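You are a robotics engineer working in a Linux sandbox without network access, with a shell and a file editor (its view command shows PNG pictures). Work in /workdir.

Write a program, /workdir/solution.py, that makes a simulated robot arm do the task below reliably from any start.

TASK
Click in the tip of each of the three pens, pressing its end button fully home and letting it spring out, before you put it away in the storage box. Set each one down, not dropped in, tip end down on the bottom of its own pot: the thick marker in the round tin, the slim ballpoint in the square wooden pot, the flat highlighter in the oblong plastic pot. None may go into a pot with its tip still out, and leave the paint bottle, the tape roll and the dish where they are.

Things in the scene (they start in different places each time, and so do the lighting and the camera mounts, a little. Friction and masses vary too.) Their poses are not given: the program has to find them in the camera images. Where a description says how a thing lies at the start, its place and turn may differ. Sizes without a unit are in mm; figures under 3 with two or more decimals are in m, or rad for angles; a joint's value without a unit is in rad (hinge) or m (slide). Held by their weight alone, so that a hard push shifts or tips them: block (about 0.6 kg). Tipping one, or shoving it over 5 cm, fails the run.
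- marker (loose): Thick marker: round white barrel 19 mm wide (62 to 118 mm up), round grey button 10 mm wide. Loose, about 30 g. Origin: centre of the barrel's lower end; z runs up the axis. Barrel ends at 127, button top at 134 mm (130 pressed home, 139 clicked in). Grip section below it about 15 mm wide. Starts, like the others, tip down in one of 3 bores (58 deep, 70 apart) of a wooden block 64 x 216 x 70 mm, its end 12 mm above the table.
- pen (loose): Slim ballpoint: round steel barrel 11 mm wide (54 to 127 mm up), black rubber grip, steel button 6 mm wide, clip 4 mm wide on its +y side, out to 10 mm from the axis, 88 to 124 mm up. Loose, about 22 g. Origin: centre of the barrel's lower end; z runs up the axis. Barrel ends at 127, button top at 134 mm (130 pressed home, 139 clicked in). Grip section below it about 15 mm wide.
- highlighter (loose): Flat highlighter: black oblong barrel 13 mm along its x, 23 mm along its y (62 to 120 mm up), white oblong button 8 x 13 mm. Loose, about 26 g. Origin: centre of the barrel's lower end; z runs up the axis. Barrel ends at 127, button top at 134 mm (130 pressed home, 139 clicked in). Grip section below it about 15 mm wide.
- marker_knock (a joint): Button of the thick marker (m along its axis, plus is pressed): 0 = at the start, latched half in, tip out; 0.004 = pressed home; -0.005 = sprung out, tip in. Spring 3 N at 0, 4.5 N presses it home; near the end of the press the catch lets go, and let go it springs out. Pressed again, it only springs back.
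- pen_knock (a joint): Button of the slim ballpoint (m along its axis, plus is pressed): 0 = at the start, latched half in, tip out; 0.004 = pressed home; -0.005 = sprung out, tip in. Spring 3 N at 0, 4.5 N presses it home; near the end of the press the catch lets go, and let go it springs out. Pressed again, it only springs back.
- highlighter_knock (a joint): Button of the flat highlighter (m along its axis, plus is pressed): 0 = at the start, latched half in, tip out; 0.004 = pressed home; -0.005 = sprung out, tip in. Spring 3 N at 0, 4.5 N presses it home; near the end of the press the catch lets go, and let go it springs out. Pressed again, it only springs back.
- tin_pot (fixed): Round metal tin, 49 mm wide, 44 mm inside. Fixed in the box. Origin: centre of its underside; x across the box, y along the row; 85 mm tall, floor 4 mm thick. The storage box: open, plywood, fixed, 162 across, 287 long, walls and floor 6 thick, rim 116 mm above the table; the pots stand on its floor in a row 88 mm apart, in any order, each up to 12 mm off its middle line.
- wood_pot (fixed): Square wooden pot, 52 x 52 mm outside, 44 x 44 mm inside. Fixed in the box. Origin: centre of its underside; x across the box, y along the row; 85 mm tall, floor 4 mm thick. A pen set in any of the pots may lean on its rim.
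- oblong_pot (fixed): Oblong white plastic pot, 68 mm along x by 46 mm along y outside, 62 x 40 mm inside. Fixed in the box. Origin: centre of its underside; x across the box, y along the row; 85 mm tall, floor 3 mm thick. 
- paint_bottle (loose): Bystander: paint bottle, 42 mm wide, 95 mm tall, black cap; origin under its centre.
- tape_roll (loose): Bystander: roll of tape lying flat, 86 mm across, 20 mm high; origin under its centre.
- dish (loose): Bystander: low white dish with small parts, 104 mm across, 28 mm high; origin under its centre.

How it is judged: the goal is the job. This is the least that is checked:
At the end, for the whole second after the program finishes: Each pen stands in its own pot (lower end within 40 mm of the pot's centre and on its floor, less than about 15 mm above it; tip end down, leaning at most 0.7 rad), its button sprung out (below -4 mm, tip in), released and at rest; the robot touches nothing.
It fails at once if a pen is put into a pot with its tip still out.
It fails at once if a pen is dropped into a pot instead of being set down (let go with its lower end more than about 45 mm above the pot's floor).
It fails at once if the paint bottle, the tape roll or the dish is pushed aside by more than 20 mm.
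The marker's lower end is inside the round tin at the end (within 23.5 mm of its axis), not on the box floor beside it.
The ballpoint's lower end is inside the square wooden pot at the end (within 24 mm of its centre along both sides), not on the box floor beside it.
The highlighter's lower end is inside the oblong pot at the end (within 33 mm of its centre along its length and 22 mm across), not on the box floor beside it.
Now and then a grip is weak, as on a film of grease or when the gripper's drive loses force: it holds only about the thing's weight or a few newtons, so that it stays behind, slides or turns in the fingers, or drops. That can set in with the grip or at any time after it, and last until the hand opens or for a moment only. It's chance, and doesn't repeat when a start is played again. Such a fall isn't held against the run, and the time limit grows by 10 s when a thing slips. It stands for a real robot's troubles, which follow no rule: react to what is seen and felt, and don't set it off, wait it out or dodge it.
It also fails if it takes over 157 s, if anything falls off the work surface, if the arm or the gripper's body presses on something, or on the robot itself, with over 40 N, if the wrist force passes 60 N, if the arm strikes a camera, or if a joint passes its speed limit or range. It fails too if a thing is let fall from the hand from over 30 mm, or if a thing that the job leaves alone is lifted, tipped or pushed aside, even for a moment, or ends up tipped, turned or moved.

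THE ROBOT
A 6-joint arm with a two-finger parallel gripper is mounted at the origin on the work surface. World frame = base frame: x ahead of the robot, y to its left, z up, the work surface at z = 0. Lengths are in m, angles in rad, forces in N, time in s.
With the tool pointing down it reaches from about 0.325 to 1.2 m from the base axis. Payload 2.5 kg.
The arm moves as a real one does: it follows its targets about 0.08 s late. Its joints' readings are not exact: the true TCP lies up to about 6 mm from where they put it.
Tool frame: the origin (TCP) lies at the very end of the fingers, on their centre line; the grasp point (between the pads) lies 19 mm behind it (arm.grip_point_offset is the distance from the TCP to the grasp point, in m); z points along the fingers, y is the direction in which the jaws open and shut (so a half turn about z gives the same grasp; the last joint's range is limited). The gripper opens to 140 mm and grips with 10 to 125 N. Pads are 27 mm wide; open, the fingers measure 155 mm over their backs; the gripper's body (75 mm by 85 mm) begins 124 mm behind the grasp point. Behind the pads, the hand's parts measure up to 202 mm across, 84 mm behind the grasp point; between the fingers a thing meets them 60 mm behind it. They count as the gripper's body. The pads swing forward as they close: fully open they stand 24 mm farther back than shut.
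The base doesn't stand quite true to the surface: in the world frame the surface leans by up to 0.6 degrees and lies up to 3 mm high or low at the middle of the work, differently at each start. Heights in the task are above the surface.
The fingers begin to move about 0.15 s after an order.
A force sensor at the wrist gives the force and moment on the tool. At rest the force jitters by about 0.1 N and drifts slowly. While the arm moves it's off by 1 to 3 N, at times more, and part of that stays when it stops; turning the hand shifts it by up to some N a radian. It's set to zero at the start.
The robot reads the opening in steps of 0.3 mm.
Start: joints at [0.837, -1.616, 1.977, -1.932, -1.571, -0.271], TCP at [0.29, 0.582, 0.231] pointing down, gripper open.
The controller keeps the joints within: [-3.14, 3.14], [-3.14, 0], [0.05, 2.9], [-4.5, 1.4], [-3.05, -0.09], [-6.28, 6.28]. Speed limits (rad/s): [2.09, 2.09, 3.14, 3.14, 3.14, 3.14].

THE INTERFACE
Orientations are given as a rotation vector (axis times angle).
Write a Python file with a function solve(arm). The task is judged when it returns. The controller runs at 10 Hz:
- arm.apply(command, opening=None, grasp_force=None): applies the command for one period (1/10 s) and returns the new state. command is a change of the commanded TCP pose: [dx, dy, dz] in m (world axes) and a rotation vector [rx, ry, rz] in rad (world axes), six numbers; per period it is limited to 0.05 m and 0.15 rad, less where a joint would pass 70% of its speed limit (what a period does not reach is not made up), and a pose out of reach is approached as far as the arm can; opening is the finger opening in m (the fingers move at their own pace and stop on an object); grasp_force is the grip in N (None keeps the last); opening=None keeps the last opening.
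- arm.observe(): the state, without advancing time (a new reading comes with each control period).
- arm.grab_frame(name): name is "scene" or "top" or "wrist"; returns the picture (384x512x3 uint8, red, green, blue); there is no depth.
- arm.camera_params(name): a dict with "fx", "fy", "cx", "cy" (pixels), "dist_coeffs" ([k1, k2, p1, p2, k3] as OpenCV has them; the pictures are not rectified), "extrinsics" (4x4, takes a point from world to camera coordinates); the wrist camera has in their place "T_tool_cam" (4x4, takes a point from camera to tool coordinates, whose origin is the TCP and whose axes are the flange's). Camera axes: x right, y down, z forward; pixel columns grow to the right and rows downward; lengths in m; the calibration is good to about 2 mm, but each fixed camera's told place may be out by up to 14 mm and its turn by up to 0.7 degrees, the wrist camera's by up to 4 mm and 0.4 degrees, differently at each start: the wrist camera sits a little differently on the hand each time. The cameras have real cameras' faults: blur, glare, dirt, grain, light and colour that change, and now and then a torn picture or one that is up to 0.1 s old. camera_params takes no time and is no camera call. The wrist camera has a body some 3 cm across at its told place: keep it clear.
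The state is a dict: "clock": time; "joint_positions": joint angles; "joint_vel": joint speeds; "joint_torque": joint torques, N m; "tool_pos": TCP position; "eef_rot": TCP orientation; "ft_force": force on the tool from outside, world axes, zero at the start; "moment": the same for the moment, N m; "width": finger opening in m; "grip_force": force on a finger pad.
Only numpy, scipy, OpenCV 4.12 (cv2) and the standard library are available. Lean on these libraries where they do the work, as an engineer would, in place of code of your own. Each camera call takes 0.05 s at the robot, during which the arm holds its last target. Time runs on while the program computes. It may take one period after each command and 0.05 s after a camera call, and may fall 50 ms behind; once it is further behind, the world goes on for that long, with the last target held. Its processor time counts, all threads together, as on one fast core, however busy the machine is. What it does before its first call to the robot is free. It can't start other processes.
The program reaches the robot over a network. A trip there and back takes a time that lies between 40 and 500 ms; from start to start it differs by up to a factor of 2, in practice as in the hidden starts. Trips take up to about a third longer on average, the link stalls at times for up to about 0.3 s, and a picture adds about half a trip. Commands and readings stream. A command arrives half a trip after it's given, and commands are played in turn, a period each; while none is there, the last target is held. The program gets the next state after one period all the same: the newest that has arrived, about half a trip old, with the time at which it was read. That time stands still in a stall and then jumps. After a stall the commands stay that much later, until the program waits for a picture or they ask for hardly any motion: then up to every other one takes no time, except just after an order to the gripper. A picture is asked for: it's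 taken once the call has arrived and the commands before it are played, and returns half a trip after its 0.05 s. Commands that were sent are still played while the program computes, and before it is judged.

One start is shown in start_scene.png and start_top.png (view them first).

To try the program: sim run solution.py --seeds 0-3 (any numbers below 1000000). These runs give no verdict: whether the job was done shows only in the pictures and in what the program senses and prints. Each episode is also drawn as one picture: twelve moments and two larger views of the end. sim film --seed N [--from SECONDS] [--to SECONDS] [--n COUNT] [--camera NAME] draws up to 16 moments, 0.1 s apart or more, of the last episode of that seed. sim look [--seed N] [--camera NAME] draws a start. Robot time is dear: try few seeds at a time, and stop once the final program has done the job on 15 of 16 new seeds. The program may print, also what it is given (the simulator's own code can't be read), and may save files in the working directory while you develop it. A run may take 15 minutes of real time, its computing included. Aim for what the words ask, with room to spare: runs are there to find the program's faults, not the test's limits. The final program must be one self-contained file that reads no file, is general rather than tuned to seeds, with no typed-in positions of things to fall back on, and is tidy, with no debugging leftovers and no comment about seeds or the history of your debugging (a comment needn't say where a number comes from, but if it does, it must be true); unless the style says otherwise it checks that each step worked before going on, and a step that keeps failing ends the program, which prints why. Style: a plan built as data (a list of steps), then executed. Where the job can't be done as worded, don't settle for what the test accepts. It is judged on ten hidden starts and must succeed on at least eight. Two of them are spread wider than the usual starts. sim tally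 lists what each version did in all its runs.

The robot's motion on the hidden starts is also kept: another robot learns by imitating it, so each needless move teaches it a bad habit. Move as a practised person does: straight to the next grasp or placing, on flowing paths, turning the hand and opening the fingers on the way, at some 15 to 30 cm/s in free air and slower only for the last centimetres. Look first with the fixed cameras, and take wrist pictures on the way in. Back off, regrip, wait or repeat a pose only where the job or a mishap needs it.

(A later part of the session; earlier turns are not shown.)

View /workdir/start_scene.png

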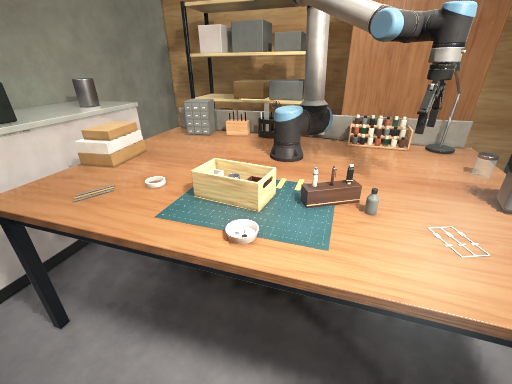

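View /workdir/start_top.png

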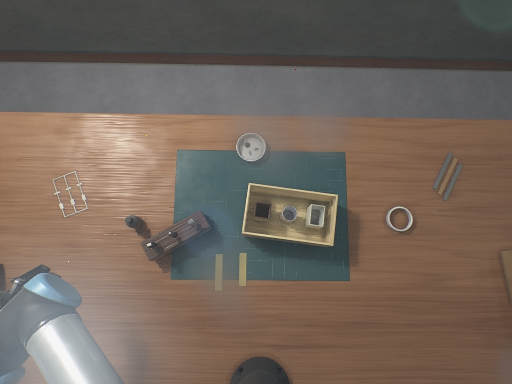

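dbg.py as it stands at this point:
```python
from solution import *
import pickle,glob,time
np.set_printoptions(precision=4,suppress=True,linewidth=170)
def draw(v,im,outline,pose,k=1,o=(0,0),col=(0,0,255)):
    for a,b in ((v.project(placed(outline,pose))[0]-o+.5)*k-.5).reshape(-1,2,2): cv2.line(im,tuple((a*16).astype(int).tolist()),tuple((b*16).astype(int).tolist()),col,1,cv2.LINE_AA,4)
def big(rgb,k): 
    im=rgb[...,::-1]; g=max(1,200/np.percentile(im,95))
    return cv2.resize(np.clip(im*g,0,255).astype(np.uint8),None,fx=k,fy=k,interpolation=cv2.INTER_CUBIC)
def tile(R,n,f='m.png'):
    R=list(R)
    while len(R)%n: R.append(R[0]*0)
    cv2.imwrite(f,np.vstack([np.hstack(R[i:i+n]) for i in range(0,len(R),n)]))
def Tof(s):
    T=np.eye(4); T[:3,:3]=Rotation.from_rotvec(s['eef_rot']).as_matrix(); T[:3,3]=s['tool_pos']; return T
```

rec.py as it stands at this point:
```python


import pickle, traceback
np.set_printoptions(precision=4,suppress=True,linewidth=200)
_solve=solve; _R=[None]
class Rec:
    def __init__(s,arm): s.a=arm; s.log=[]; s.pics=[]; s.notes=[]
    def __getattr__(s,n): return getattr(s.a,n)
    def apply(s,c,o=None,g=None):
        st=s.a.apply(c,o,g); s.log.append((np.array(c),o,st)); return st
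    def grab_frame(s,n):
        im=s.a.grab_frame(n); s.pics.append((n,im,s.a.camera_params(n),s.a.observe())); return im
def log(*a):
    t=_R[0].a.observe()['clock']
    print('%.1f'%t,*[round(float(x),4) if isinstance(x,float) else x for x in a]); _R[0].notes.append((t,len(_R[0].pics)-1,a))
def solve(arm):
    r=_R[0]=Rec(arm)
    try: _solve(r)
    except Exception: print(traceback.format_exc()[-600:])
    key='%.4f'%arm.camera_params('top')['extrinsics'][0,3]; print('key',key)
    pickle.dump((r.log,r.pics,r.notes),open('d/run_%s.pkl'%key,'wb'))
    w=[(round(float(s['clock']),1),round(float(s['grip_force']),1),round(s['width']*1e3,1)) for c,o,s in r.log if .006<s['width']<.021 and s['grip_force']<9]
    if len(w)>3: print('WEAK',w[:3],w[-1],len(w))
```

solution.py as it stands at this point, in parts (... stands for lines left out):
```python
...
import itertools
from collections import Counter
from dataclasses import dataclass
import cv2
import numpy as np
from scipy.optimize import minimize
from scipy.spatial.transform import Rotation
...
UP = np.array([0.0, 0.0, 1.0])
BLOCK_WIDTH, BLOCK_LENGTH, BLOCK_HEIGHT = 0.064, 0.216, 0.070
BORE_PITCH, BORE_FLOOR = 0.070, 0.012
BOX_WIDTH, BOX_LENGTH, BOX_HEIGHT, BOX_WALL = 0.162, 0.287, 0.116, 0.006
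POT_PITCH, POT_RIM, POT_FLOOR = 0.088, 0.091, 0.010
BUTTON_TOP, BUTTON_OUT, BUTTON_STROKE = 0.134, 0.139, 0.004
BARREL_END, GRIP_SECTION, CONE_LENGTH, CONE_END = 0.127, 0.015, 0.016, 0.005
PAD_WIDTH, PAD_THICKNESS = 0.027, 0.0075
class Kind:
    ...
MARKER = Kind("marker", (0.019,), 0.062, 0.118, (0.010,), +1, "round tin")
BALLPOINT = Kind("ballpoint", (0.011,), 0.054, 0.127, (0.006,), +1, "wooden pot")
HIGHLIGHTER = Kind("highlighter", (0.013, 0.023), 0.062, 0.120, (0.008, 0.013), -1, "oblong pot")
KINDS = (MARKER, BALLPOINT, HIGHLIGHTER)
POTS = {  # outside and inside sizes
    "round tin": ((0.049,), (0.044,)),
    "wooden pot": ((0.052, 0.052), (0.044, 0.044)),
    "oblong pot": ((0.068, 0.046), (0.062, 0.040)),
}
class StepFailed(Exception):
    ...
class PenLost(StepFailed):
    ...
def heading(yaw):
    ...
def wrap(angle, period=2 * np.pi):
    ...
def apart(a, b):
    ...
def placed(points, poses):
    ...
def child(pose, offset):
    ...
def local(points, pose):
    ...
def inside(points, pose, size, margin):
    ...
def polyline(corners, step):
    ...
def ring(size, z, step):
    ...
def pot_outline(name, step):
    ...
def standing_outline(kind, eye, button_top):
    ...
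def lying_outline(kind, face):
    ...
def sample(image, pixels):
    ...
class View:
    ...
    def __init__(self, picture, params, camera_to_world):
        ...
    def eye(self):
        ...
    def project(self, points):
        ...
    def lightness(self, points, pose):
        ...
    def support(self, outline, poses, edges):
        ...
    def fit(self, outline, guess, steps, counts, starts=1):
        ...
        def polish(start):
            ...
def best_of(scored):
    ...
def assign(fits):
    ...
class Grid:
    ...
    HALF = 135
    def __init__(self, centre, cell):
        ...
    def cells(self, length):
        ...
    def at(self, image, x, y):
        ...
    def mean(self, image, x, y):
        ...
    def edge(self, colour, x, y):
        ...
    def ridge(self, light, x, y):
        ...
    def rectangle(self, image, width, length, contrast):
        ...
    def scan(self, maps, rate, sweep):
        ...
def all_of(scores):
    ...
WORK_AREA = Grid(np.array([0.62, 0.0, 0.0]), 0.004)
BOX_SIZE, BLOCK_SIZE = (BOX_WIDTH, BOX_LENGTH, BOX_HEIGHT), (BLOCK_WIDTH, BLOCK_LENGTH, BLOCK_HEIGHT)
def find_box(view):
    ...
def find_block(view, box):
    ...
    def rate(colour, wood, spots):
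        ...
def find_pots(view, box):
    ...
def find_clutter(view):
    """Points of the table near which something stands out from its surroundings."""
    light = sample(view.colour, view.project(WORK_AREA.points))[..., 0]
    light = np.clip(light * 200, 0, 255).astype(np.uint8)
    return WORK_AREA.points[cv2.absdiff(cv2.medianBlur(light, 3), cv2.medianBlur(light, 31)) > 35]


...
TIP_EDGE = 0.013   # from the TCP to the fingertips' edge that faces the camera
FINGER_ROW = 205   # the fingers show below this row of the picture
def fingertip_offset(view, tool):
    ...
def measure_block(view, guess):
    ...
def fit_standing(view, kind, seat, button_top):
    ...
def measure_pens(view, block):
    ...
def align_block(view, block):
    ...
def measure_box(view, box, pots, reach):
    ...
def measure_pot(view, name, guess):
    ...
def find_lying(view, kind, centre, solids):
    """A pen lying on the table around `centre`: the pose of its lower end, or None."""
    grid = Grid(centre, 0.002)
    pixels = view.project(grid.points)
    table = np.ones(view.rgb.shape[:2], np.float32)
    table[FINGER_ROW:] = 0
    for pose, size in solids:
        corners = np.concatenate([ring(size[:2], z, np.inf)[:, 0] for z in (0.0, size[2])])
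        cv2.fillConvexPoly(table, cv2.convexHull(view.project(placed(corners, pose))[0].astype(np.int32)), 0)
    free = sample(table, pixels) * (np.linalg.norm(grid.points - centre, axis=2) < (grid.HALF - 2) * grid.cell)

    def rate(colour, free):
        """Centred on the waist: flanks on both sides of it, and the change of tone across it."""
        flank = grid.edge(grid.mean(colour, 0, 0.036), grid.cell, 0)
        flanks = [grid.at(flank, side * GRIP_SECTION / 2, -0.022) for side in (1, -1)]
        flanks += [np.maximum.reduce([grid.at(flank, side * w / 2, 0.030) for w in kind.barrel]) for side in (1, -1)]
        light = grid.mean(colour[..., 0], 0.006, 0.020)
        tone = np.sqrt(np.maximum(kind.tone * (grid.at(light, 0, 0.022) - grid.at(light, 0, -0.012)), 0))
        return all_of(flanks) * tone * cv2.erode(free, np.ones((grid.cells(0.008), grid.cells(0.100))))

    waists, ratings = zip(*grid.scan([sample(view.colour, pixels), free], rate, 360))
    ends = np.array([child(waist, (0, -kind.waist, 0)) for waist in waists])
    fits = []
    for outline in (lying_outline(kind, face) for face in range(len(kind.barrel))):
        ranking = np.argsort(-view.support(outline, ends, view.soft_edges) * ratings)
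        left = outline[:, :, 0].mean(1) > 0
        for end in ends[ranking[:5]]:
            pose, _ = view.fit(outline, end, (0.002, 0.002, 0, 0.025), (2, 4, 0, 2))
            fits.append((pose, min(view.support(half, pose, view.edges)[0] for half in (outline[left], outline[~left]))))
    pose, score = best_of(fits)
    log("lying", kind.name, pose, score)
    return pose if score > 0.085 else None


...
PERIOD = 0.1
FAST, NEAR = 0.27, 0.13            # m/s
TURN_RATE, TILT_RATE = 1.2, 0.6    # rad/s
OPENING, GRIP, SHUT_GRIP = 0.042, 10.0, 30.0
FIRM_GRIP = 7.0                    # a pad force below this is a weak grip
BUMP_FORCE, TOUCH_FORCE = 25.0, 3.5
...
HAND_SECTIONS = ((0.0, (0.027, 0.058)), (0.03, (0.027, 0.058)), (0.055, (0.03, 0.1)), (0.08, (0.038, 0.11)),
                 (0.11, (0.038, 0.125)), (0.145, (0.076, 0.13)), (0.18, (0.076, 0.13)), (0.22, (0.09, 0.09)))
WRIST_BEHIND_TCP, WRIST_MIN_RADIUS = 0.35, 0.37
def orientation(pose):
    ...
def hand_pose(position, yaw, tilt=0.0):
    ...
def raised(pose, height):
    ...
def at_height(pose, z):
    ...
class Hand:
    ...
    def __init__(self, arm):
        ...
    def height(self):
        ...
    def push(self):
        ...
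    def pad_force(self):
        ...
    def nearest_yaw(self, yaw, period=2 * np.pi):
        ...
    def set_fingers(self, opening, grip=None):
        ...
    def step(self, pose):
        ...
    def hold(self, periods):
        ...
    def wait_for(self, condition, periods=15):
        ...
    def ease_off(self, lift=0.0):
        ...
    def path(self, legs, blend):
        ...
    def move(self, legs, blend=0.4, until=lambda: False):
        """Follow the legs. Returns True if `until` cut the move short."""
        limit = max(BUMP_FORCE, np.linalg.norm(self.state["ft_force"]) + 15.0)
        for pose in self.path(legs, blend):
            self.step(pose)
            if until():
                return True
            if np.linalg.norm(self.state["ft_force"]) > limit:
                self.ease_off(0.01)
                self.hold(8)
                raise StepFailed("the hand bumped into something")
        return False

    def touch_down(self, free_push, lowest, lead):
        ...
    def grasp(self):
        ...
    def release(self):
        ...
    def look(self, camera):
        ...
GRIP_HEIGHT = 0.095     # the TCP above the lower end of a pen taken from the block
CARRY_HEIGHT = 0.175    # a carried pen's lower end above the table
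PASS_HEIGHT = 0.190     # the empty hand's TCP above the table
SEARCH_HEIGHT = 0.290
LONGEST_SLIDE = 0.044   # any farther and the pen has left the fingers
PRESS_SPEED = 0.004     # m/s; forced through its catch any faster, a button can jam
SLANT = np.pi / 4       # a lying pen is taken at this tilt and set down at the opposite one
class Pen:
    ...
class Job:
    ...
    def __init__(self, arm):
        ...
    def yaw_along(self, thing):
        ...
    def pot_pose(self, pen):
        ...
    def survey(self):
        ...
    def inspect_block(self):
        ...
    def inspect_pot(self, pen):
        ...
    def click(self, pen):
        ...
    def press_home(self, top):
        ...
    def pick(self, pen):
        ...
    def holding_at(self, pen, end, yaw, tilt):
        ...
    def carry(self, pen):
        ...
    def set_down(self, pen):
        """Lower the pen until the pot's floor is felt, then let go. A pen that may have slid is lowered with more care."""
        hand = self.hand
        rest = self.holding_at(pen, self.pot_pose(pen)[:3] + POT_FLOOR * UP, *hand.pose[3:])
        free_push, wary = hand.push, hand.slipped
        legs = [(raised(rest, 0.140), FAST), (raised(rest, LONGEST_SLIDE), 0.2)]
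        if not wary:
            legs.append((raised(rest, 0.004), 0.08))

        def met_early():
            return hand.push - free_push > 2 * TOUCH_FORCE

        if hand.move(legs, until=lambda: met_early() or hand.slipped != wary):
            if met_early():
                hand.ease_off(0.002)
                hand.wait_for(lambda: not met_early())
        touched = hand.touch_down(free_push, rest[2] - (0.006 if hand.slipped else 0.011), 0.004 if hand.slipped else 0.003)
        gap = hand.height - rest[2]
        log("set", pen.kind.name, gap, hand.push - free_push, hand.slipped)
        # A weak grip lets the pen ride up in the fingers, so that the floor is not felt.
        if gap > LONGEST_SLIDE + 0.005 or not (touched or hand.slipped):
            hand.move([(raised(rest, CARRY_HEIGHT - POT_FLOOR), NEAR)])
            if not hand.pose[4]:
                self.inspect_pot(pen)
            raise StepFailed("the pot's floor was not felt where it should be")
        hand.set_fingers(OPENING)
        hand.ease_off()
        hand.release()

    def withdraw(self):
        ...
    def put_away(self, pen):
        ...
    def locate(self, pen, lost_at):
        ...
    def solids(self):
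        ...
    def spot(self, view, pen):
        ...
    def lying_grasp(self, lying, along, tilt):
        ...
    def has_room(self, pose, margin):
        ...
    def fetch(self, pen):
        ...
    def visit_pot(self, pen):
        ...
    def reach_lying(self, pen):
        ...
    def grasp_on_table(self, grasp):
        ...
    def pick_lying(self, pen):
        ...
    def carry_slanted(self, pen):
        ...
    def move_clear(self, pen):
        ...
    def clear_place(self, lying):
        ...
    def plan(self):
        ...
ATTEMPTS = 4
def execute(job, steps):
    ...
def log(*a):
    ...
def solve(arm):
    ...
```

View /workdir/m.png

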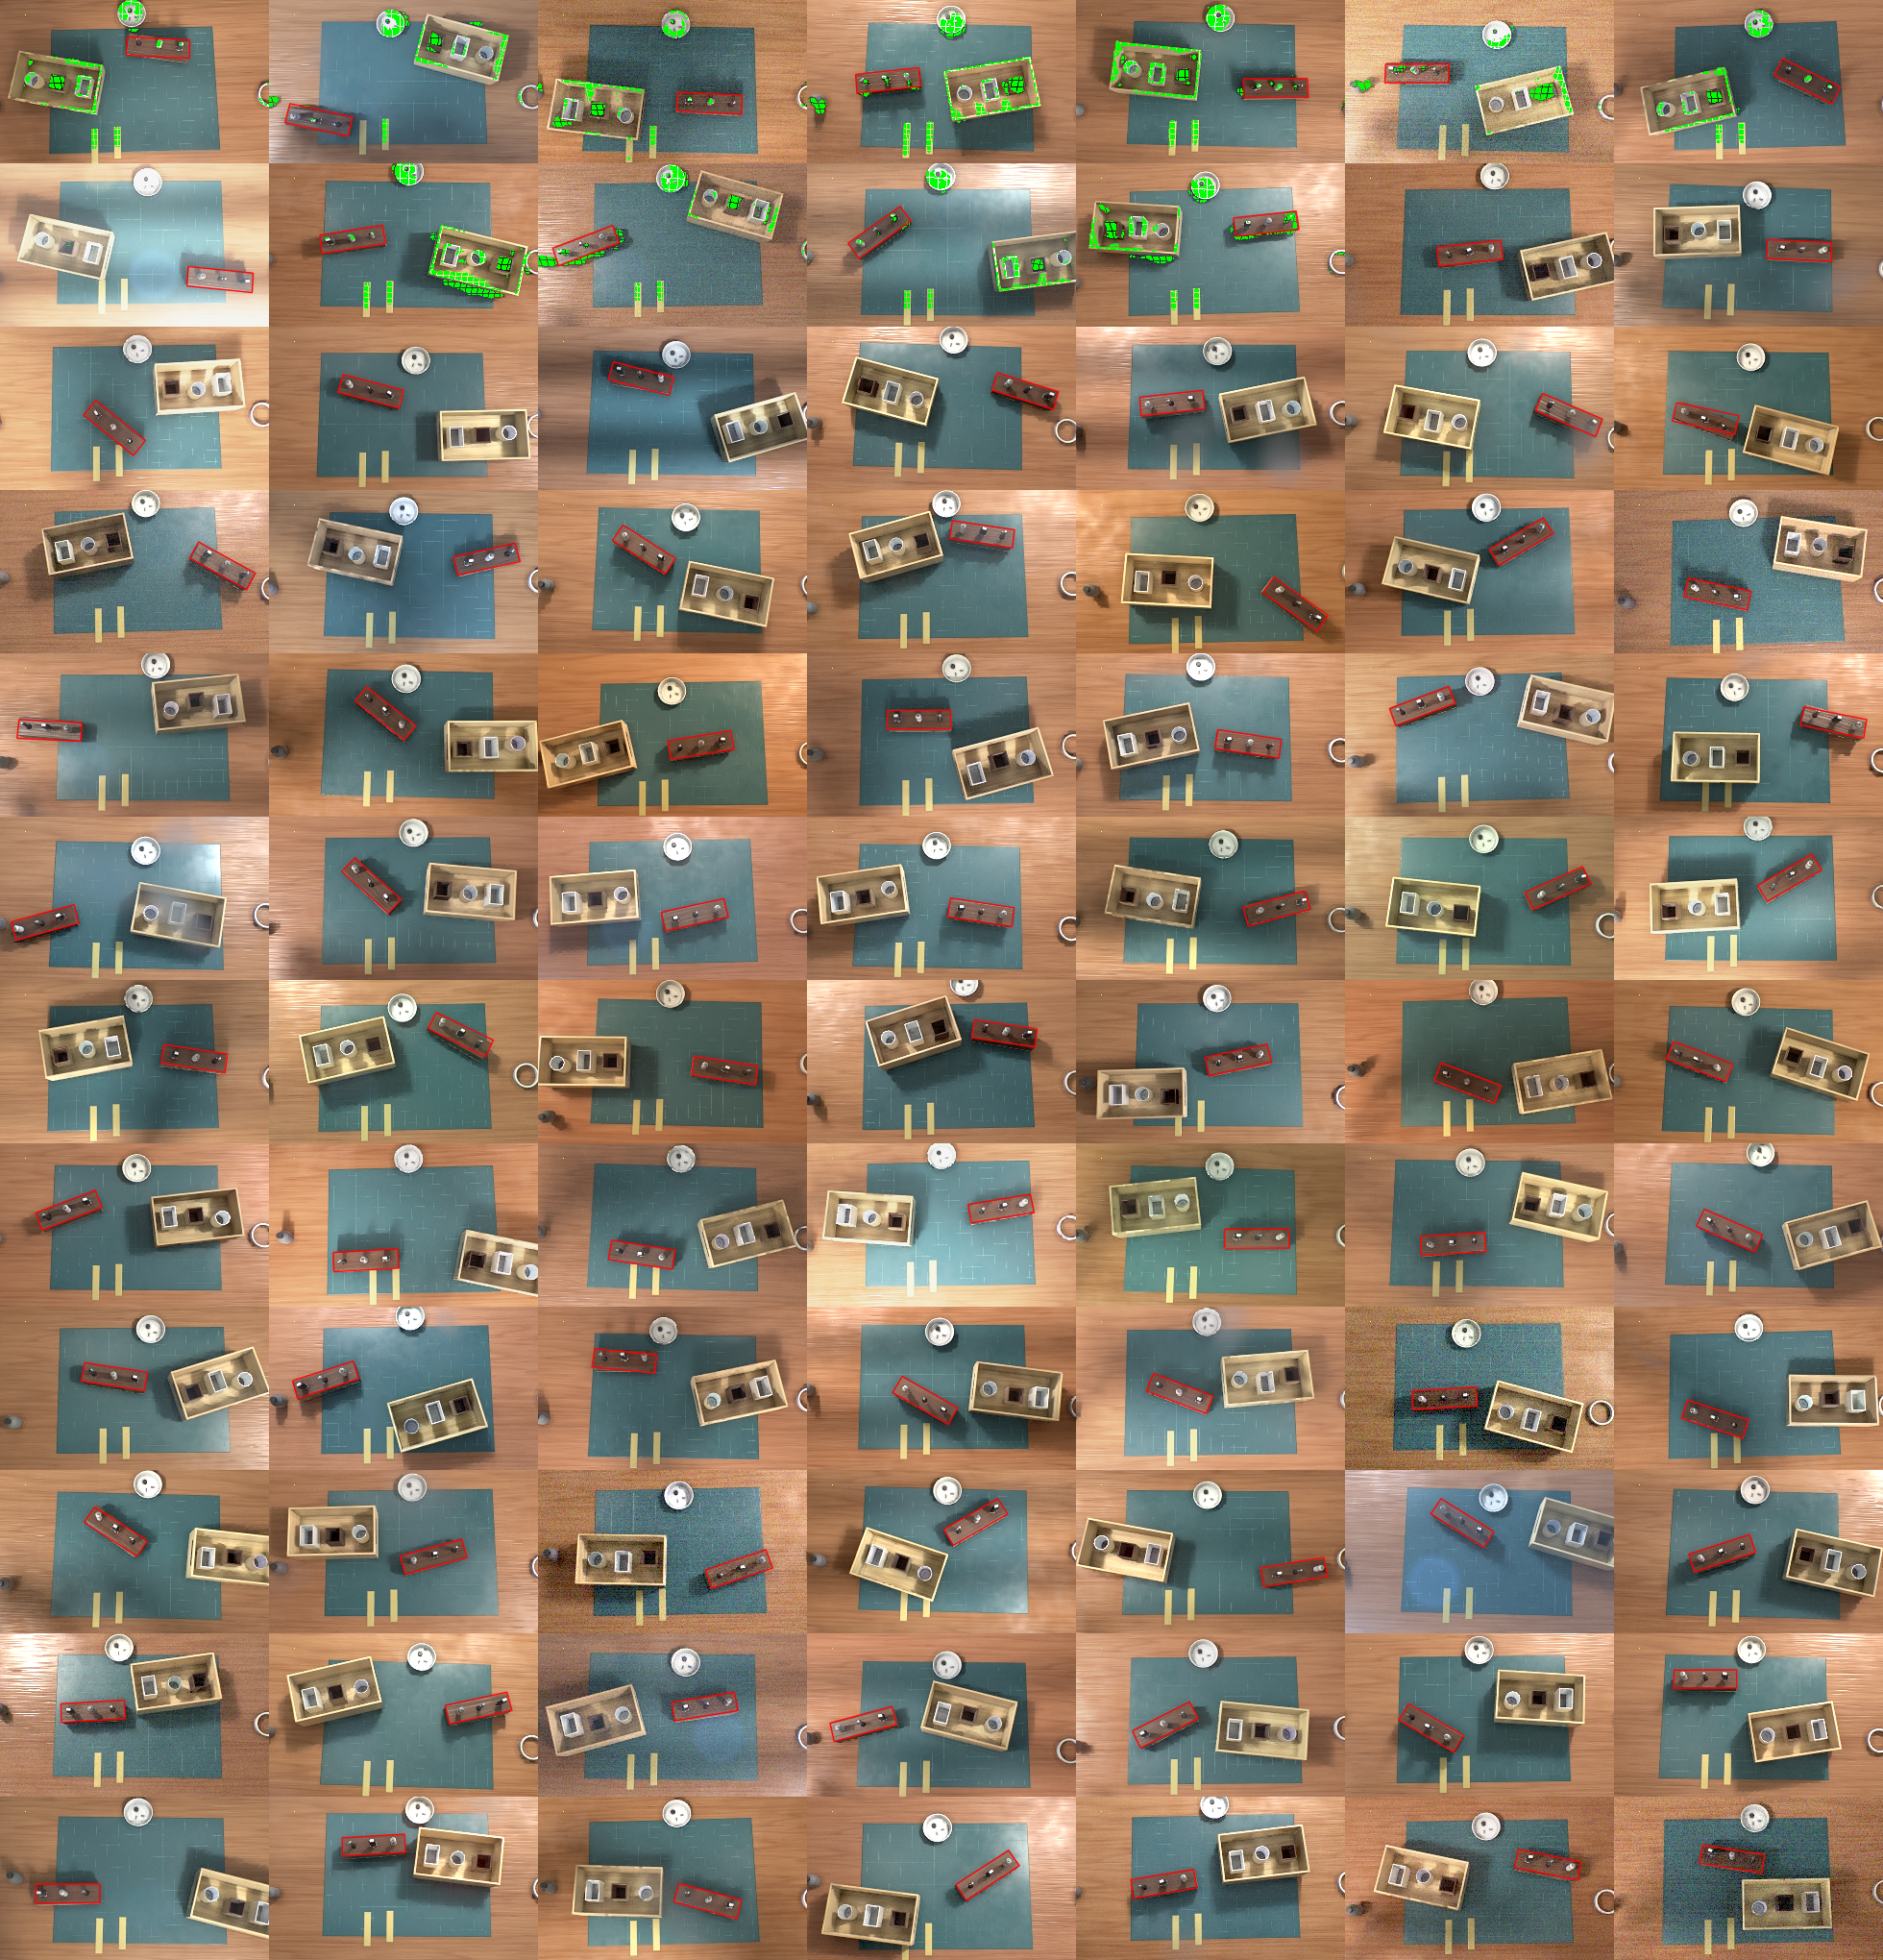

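```bash
cd /workdir; python3 - <<'E'
s=open('solution.py').read()
s=s.replace('''    return WORK_AREA.points[cv2.absdiff(cv2.medianBlur(light, 3), cv2.medianBlur(light, 31)) > 35]''','''    contrast = cv2.absdiff(cv2.medianBlur(light, 3), cv2.medianBlur(light, 31))
    return WORK_AREA.points[contrast > 0.6 * np.percentile(contrast, 99)]''')
s=s.replace("return pose if score > 0.085 else None","return pose if score > 0.10 else None")
a=s.index("        free_push, wary = hand.push"); b=s.index("        touched = hand.touch_down(free_push, rest[2] - (0.006")
s=s[:a]+'''        free_push = hand.push
        legs = [(raised(rest, 0.140), FAST), (raised(rest, LONGEST_SLIDE), 0.2)]
        if not hand.slipped:
            legs.append((raised(rest, 0.004), 0.08))

        def met_early():
            return hand.push - free_push > 2 * TOUCH_FORCE

        hand.move(legs, until=lambda: met_early() or (hand.slipped and hand.pose[2] < rest[2] + LONGEST_SLIDE))
        if met_early():
            hand.ease_off(0.002)
            hand.wait_for(lambda: not met_early())
'''+s[b:]
s=s.replace('''        """Follow the legs. Returns True if `until` cut the move short."""
''','').replace('''            if until():
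                return True
''','''            if until():
                break
''').replace('''                raise StepFailed("the hand bumped into something")
        return False
''','''                raise StepFailed("the hand bumped into something")
''')
open('solution.py','w').write(s)
E
cat > rec.py <<'E'


import pickle, traceback
np.set_printoptions(precision=4,suppress=True,linewidth=200)
_solve=solve; _R=[None]
class Rec:
    def __init__(s,arm): s.a=arm; s.log=[]; s.pics=[]; s.notes=[]; s.drop=None
    def __getattr__(s,n): return getattr(s.a,n)
    def apply(s,c,o=None,g=None):
        if s.drop is not None:
            s.drop-=1
            if s.drop==0: o=s.a.observe()['width']+.006; log('FORCED DROP')
            if s.drop==-2: o=0.; s.drop=None
        st=s.a.apply(c,o,g); s.log.append((np.array(c),o,st)); return st
    def grab_frame(s,n):
        im=s.a.grab_frame(n); s.pics.append((n,im,s.a.camera_params(n),s.a.observe())); return im
def log(*a):
    t=_R[0].a.observe()['clock']
    print('%.1f'%t,*[round(float(x),4) if isinstance(x,float) else x for x in a]); _R[0].notes.append((t,len(_R[0].pics)-1,a))
def solve(arm):
    r=_R[0]=Rec(arm)
    try: _solve(r)
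    except Exception: print(traceback.format_exc()[-900:])
    key='%.5f'%arm.camera_params('top')['extrinsics'][0,3]; print('key',key)
    pickle.dump((r.log,r.pics,r.notes),open('d/run_%s.pkl'%key,'wb'))
E
cat > inj.py <<'E'
_carry=Job.carry; _n=[0]
def carry(self,pen):
    _n[0]+=1
    if _n[0] in WHICH: _R[0].drop=WHICH[_n[0]]
    return _carry(self,pen)
Job.carry=carry
E
cat solution.py rec.py inj.py > dev.py; echo "WHICH={1:10,3:2}" >> dev.py; sim run dev.py --seeds 30-33 | grep -vE "survey|drawn| tip | block "
```

```text
seed 30: ran (27.26 s, 1.8 s of it while the program computed)
  peaks (forces smoothed over 0.04 s; joint_speed as a share of its limit): {'wrist_N': 12.71, 'joint_speed': 0.43}
  printed:
    4.6 pens 0.1893
    8.5 align 0.001 0.2059
    8.5 click marker 0.0026 0.0068 1.2002
    11.9 click ballpoint -0.0008 0.0068 1.1814
    15.2 click highlighter -0.0008 0.0066 1.195
    16.7 grasp 0.0123 14.6402
    17.6 FORCED DROP
    carry highlighter: the pen slipped out of the fingers
    20.1 lying highlighter [ 0.3921  0.0095  0.0099 -1.5028] 0.0986
    20.1 standing 0.0731
    21.8 lying highlighter [0.5801 0.0211 0.0099 1.6167] 0.184
    23.6 box [ 0.5536  0.1819  0.0024 -0.2512] [ 0.0004  0.0095 -0.0001  0.0106] 0.2028
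    23.6 pot oblong pot [-0.0025 -0.0001  0.    ] 0.2811
    25.9 lying highlighter [0.5808 0.0211 0.0099 1.6237] 0.2746
    move_clear highlighter: there is no room for the hand where the pen lies
    move_clear highlighter: there is no room for the hand where the pen lies
    move_clear highlighter: there is no room for the hand where the pen lies
    move_clear highlighter: there is no room for the hand where the pen lies
    giving up: move_clear highlighter failed 4 times
    key 0.02553
seed 31: ran (59.07 s, 1.27 s of it while the program computed)
  peaks (forces smoothed over 0.04 s; joint_speed as a share of its limit): {'wrist_N': 30.89, 'joint_speed': 0.58}
  printed:
    3.5 pens 0.2174
    8.4 align -0.0003 0.2612
    8.4 click marker -0.0004 0.0067 1.2076
    12.0 click ballpoint -0.0007 0.0066 1.201
    15.4 click highlighter -0.0005 0.0065 1.2057
    17.0 grasp 0.0126 9.7221
    17.9 FORCED DROP
    carry highlighter: the pen slipped out of the fingers
    20.3 lying highlighter [ 0.5413 -0.      0.0098 -1.475 ] 0.2708
    22.0 box [ 0.6427 -0.2196  0.0047 -0.2128] [ 0.0004  0.003   0.0024 -0.0034] 0.2297
    22.0 pot oblong pot [-0.003   0.0002  0.    ] 0.3093
    24.3 lying highlighter [ 0.5423  0.0012  0.0098 -1.4765] 0.2778
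    29.3 table 0.0007
    29.9 grasp 0.0221 12.8763
    36.5 set highlighter 0.0004 20.3852 False
    40.0 grasp 0.0101 13.6149
    43.4 box [ 0.6453 -0.2212  0.0049 -0.2137] [ 0.0026 -0.0016  0.0003 -0.0009] 0.1709
    43.4 pot wooden pot [-0.0056 -0.0001  0.    ] 0.1516
    46.0 set ballpoint -0.0019 5.511 False
    50.1 grasp 0.018 12.6693
    50.2 FORCED DROP
    53.6 box [ 0.644  -0.2203  0.0032 -0.2105] [-0.0013  0.0009 -0.0017  0.0032] 0.1919
    53.6 pot round tin [-0.0039  0.      0.    ] 0.1751
    56.0 set marker 0.0329 10.2808 True
    done
    key 0.04627
seed 32: stopped at 29.78 s: the force at the wrist passed 60 N (29.78 s, 1.32 s of it while the program computed)
  peaks (forces smoothed over 0.04 s; joint_speed as a share of its limit): {'wrist_N': 60.36, 'joint_speed': 0.38}
  printed:
    3.2 pens 0.0628
    8.0 align -0.0007 0.2603
    8.0 click ballpoint -0.0005 0.0068 1.213
    11.3 click highlighter -0.0001 0.0054 1.2902
    14.5 click marker -0.0003 0.0055 1.2845
    16.0 grasp 0.018 12.2938
    16.9 FORCED DROP
    carry marker: the pen slipped out of the fingers
    19.2 lying marker [0.59   0.1627 0.0118 2.4473] 0.2374
    21.2 box [ 0.6584 -0.1856  0.0068  0.0861] [-0.0069  0.0013  0.0025 -0.0186] 0.244
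    21.2 pot round tin [0.0001 0.0002 0.    ] 0.3587
    24.2 lying marker [0.5909 0.1619 0.0118 2.4434] 0.2446
    29.5 table -0.0022
seed 33: ran (22.77 s, 0.53 s of it while the program computed)
  peaks (forces smoothed over 0.04 s; joint_speed as a share of its limit): {'wrist_N': 21.87, 'joint_speed': 0.39}
  printed:
    3.8 pens 0.1887
    8.0 align -0.0007 0.22
    8.0 click ballpoint 0.0015 0.0068 1.2091
    11.4 click highlighter 0.0003 0.0065 0.0
    click highlighter: the button did not spring out
    14.9 click highlighter 0.0001 0.0065 0.0
    click highlighter: the button did not spring out
    18.1 click highlighter -0.0001 0.0065 0.0
    click highlighter: the button did not spring out
    21.3 click highlighter 0.0 0.0065 0.0
    click highlighter: the button did not spring out
    giving up: click highlighter failed 4 times
    key 0.01280
4 run
```

```bash
cd /workdir; python3 - <<'E'
from dbg import *
for k,a,b in (('0.01280',8.7,15),('0.04627',28,30.8)):
    log,pics,notes=pickle.load(open('d/run_%s.pkl'%k,'rb')); z=.2312
    for c,o,s in log:
        z+=c[2]
        if a<s['clock']<b: print('%.2f %.2f'%(s['clock'],z*1e3),(s['tool_pos']*1e3).round(2),s['ft_force'].round(1),'%.2f %.1f'%(2*s['grip_force'],s['width']*1e3),s['moment'].round(2))
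    print()
E
sim film --seed 32 --from 27 --to 29.8 --n 4 --camera wrist; sim film --seed 30 --from 25 --to 27 --n 2 --camera wrist
```

```text
8.72 152.98 [626.76  88.77 163.54] [-0.2 -1.8  0.5] 0.00 0.0 [-0.11  0.07  0.  ]
8.82 148.96 [619.63  80.38 157.66] [-0.3 -0.8 -0.3] 0.00 0.0 [-0.12  0.09  0.  ]
8.93 148.49 [617.28  77.63 152.12] [-0.4 -0.5 -0.5] 0.00 0.0 [-0.08  0.05 -0.  ]
9.03 148.09 [617.05  77.49 148.89] [-0.1 -0.6 -0.9] 0.00 0.0 [-0.02  0.    0.  ]
9.11 147.69 [617.15  77.51 148.37] [ 0.  -0.5 -0.3] 0.00 0.0 [-0.01 -0.02  0.  ]
9.22 147.29 [617.27  77.52 148.04] [ 0.1 -0.3  0.6] 1.13 0.0 [-0.02 -0.02  0.  ]
9.32 146.89 [617.4   77.51 147.77] [ 0.  -0.4  2.1] 2.59 0.0 [-0.02 -0.01  0.  ]
9.43 146.49 [617.49  77.49 147.47] [ 0.2 -0.5  2.5] 3.02 0.0 [-0.02 -0.01  0.  ]
9.53 146.09 [617.49  77.51 147.09] [ 0.3 -0.4  2.7] 3.10 0.0 [-0.02  0.    0.01]
9.62 145.69 [617.52  77.48 146.71] [ 0.3 -0.5  3.1] 3.37 0.0 [-0.02 -0.    0.  ]
9.72 145.29 [617.54  77.48 146.35] [ 0.2 -0.4  3.3] 3.63 0.0 [-0.01 -0.    0.  ]
9.82 144.89 [617.56  77.49 145.98] [-0.2 -0.4  3.3] 3.58 0.0 [-0.02  0.   -0.  ]
9.93 144.49 [617.55  77.48 145.58] [ 0.1 -0.1  3.4] 3.40 0.0 [-0.03 -0.03  0.  ]
10.02 144.09 [617.64  77.48 145.3 ] [-0.1 -0.   5.4] 5.62 0.0 [-0.03  0.01  0.  ]
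10.12 143.69 [617.77  77.45 145.01] [ 0.1 -0.1  6.9] 7.00 0.0 [-0.03  0.01 -0.  ]
10.22 143.29 [617.9   77.42 144.76] [ 0.  -0.   8.4] 8.56 0.0 [-0.03  0.    0.01]
10.32 142.89 [617.86  77.44 144.33] [-0.2  0.   7.8] 8.53 0.0 [-0.02  0.04  0.  ]
10.43 142.58 [617.74  77.45 143.81] [-0.1 -0.1  3.9] 4.48 0.0 [-0.02  0.04  0.  ]
10.52 142.18 [617.77  77.45 143.47] [ 0.3 -0.4  7.3] 7.69 0.0 [-0.03  0.    0.01]
10.62 144.18 [617.98  77.42 143.34] [ 0.4 -0.4  9.5] 9.61 0.0 [-0.04 -0.01 -0.  ]
10.72 148.18 [617.95  77.41 143.4 ] [ 0.7 -0.5  5.4] 5.97 0.0 [-0.04 -0.01  0.01]
10.82 150.25 [617.28  77.53 144.5 ] [ 0.1 -0.2 -1. ] 0.00 -0.0 [-0.01  0.01  0.  ]
10.93 150.25 [617.27  77.54 148.18] [ 0.2 -0.3  0.3] 0.00 -0.0 [-0.02 -0.02  0.01]
11.03 150.25 [617.36  77.52 150.17] [ 0.1 -0.3  0.1] 0.00 -0.0 [-0.02 -0.01  0.01]
11.12 150.25 [617.3   77.54 150.34] [ 0.  -0.2 -0.3] 0.00 -0.0 [-0.02 -0.    0.  ]
11.22 150.25 [617.24  77.52 150.26] [-0.  -0.3 -0.2] 0.00 -0.0 [-0.01 -0.02  0.01]
11.32 150.25 [617.25  77.54 150.26] [-0.  -0.2 -0.2] 0.00 -0.0 [-0.01 -0.01  0.01]
11.43 150.25 [617.24  77.55 150.25] [ 0.1 -0.3 -0.3] 0.00 -0.0 [-0.02 -0.01 -0.  ]
11.53 149.76 [617.26  77.54 150.28] [ 0.1 -0.2 -0.4] 0.00 -0.0 [-0.01 -0.01  0.  ]
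11.62 149.29 [617.27  77.53 150.19] [-0.1 -0.1 -0.1] 0.00 -0.0 [-0.02 -0.02 -0.  ]
11.72 148.75 [617.27  77.53 149.8 ] [ 0.  -0.2 -0.2] 0.00 -0.0 [-0.02 -0.02  0.01]
11.80 148.35 [617.25  77.55 149.38] [-0.2 -0.3 -0.2] 0.00 -0.0 [-0.01 -0.01  0.01]
11.93 147.95 [617.25  77.54 148.75] [-0.3 -0.5 -0.2] 0.00 -0.0 [-0.01 -0.01  0.  ]
12.03 147.55 [617.25  77.54 148.28] [ 0.  -0.2 -0.3] 0.00 -0.0 [-0.01 -0.02  0.  ]
12.12 147.15 [617.25  77.54 147.92] [-0.1 -0.4 -0.1] 0.00 -0.0 [-0.02 -0.01 -0.  ]
12.22 146.75 [617.25  77.54 147.57] [-0.2 -0.4 -0.1] 0.00 -0.0 [-0.02 -0.01 -0.  ]
12.33 146.35 [617.24  77.54 147.08] [-0.2 -0.5 -0.1] 0.00 -0.0 [-0.01 -0.02  0.  ]
12.43 145.95 [617.24  77.54 146.72] [-0.  -0.6 -0.1] 0.00 -0.0 [-0.01 -0.02  0.01]
12.53 145.55 [617.25  77.55 146.34] [ 0.1 -0.4 -0.2] 0.00 -0.0 [-0.01 -0.02  0.01]
12.61 145.15 [617.25  77.54 146.  ] [ 0.1 -0.4 -0.2] 0.00 -0.0 [-0.01 -0.01  0.  ]
12.72 144.75 [617.26  77.52 145.54] [-0.1 -0.4 -0. ] 0.00 -0.0 [-0.02 -0.01  0.01]
12.82 144.35 [617.26  77.53 145.14] [ 0.1 -0.3  0.1] 0.00 -0.0 [-0.01 -0.01  0.  ]
12.93 143.95 [617.23  77.54 144.71] [ 0.  -0.3  0.3] 0.00 -0.0 [-0.01 -0.01 -0.  ]
12.99 143.55 [617.25  77.54 144.46] [ 0.1 -0.4  0.1] 0.00 -0.0 [-0.01 -0.01 -0.  ]
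12.99 143.15 [617.25  77.54 144.46] [ 0.1 -0.4  0.1] 0.00 -0.0 [-0.01 -0.01 -0.  ]
13.22 142.75 [617.29  77.54 143.64] [ 0.2 -0.3  1.3] 1.56 0.0 [-0.   -0.03  0.  ]
13.32 142.35 [617.37  77.51 143.66] [ 0.2 -0.3  1.3] 1.37 0.0 [-0.   -0.02 -0.  ]
13.43 141.95 [617.5   77.49 143.49] [ 0.2 -0.4  4.2] 4.30 0.0 [-0.01 -0.01 -0.  ]
13.53 141.55 [617.73  77.47 143.35] [ 0.2 -0.4  6.9] 7.10 0.0 [-0.01 -0.01 -0.  ]
13.62 141.15 [617.96  77.43 143.2 ] [ 0.3 -0.3  9.7] 9.83 0.0 [-0.03 -0.02  0.01]
13.72 140.75 [618.2   77.37 143.05] [ 0.5 -0.4 12.2] 12.54 0.0 [-0.05 -0.02  0.01]
13.82 140.35 [618.42  77.35 142.94] [ 0.5 -0.6 14.7] 15.02 0.0 [-0.06 -0.03  0.01]
13.93 142.35 [618.66  77.31 142.77] [ 0.5 -0.5 17.5] 17.93 0.0 [-0.08 -0.06  0.  ]
14.03 146.35 [618.91  77.26 142.63] [ 0.6 -0.5 20.2] 20.61 0.0 [-0.1  -0.07 -0.  ]
14.12 149.81 [619.11  77.21 142.57] [ 0.7 -0.7 20.9] 21.37 0.0 [-0.12 -0.12 -0.  ]
14.23 150.33 [618.19  77.37 143.45] [ 0.7 -0.4  2.9] 3.43 0.0 [-0.02 -0.02  0.  ]
14.32 150.33 [617.28  77.53 145.73] [ 0.1 -0.5 -0.2] 0.00 0.0 [-0.02  0.01  0.01]
14.41 150.33 [617.26  77.54 148.64] [ 0.1 -0.3  0.2] 0.00 0.0 [-0.02  0.    0.  ]
14.53 150.33 [617.36  77.53 150.36] [ 0.3 -0.3  0. ] 0.00 0.0 [-0.02 -0.02 -0.  ]
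14.62 150.33 [617.28  77.54 150.39] [ 0.3 -0.4 -0.2] 0.00 0.0 [-0.02 -0.01 -0.  ]
14.72 150.33 [617.25  77.53 150.36] [ 0.3 -0.2 -0.2] 0.00 0.0 [-0.01 -0.01  0.  ]
14.82 150.33 [617.23  77.54 150.33] [ 0.2 -0.1 -0.2] 0.00 0.0 [-0.01 -0.02  0.  ]
14.92 150.33 [617.24  77.54 150.34] [ 0.4 -0.3 -0.2] 0.00 0.0 [-0.01 -0.01 -0.  ]

28.03 18.24 [641.9   10.64  20.79] [-0.2 -0.5 -0.1] 0.00 42.0 [ 0.14 -1.67 -0.01]
28.13 18.24 [641.97  10.62  20.39] [-0.3 -0.6  0.6] 0.00 42.0 [ 0.14 -1.63 -0.01]
28.23 17.87 [641.9   10.64  18.92] [-0.5 -0.2 -0.2] 0.00 42.0 [ 0.16 -1.68 -0.01]
28.32 16.40 [641.85  10.65  18.28] [-0.4 -0.3 -0.3] 0.00 42.0 [ 0.15 -1.67 -0.01]
28.42 15.76 [641.89  10.64  18.19] [-0.4 -0.2 -0.1] 0.00 42.0 [ 0.15 -1.66 -0.02]
28.53 15.67 [641.94  10.63  17.6 ] [-0.7 -0.4  0.2] 0.00 42.0 [ 0.15 -1.65 -0.01]
28.63 15.07 [641.9   10.64  16.37] [-0.3  0.4  0.2] 0.00 42.0 [ 0.16 -1.68 -0.01]
28.73 13.84 [641.86  10.64  15.8 ] [-0.4 -0.   0.2] 0.00 42.0 [ 0.15 -1.68 -0.01]
28.82 13.27 [641.91  10.63  15.59] [-0.6 -0.1  0.3] 0.00 42.0 [ 0.15 -1.66 -0.  ]
28.93 13.07 [641.92  10.63  14.95] [-0.6 -0.4  0.4] 0.00 42.0 [ 0.15 -1.65 -0.01]
29.02 12.43 [641.9   10.63  13.95] [-0.3 -0.5  0.2] 0.00 42.0 [ 0.14 -1.68 -0.  ]
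29.11 11.43 [641.87  10.64  13.36] [-0.2 -0.4  0. ] 0.00 42.0 [ 0.14 -1.68 -0.01]
29.23 10.83 [641.9   10.62  12.96] [-0.4 -0.4  0.5] 0.42 42.0 [ 0.12 -1.55 -0.01]
29.32 10.44 [641.9   10.62  12.5 ] [-0.8 -0.3  5.1] 5.07 42.0 [ 0.03 -0.37 -0.07]
29.43 15.48 [641.97  10.58  12.1 ] [-1.7  0.5 18.4] 18.25 42.0 [-0.15  3.14 -0.31]
29.53 15.48 [642.01  10.56  11.92] [-2.7  0.9 25.3] 25.10 42.0 [-0.22  5.09 -0.45]
29.62 15.48 [641.96  10.58  12.45] [-1.5 -0.   7.4] 7.68 42.0 [ 0.07  0.54 -0.24]
29.73 15.48 [642.01  10.61  15.17] [-0.5 -0.1  1. ] 0.00 42.0 [ 0.14 -1.58 -0.01]
29.83 15.48 [642.    10.59  15.59] [-0.5 -0.2  0.1] 0.00 36.0 [ 0.15 -1.67 -0.01]
29.93 15.48 [641.92  10.59  15.59] [-0.5 -0.4  1.5] 25.75 22.1 [ 0.09 -1.26 -0.02]
30.03 17.86 [641.93  10.6   15.6 ] [-0.3 -0.4  1.8] 25.81 22.1 [ 0.08 -1.24  0.01]
30.12 24.05 [641.93  10.59  15.58] [-0.3 -0.4  1.9] 25.81 22.1 [ 0.08 -1.24  0.  ]
30.23 34.05 [641.82  10.62  16.03] [-0.5 -0.4 -0.8] 25.60 22.1 [ 0.16 -1.77 -0.01]
30.33 47.86 [641.7   10.65  18.98] [-0.6 -0.4 -1.1] 25.60 22.1 [ 0.17 -1.79 -0.01]
30.43 65.48 [641.69  10.64  25.  ] [-0.6 -0.4 -1.1] 25.60 22.1 [ 0.15 -1.81 -0.01]
30.52 85.48 [641.7   10.63  35.29] [-1.2 -1.  -0.7] 25.60 22.1 [ 0.15 -1.81 -0.01]
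30.62 105.48 [641.72  10.65  49.4 ] [-0.9 -0.3 -1.9] 25.60 22.1 [ 0.16 -1.81 -0.01]
30.72 125.48 [641.79  10.62  65.52] [-0.4 -0.3 -1.3] 25.60 22.1 [ 0.16 -1.79 -0.01]

picture: /workdir/pics/part_0_32.png
picture: /workdir/pics/part_1_30.png
```

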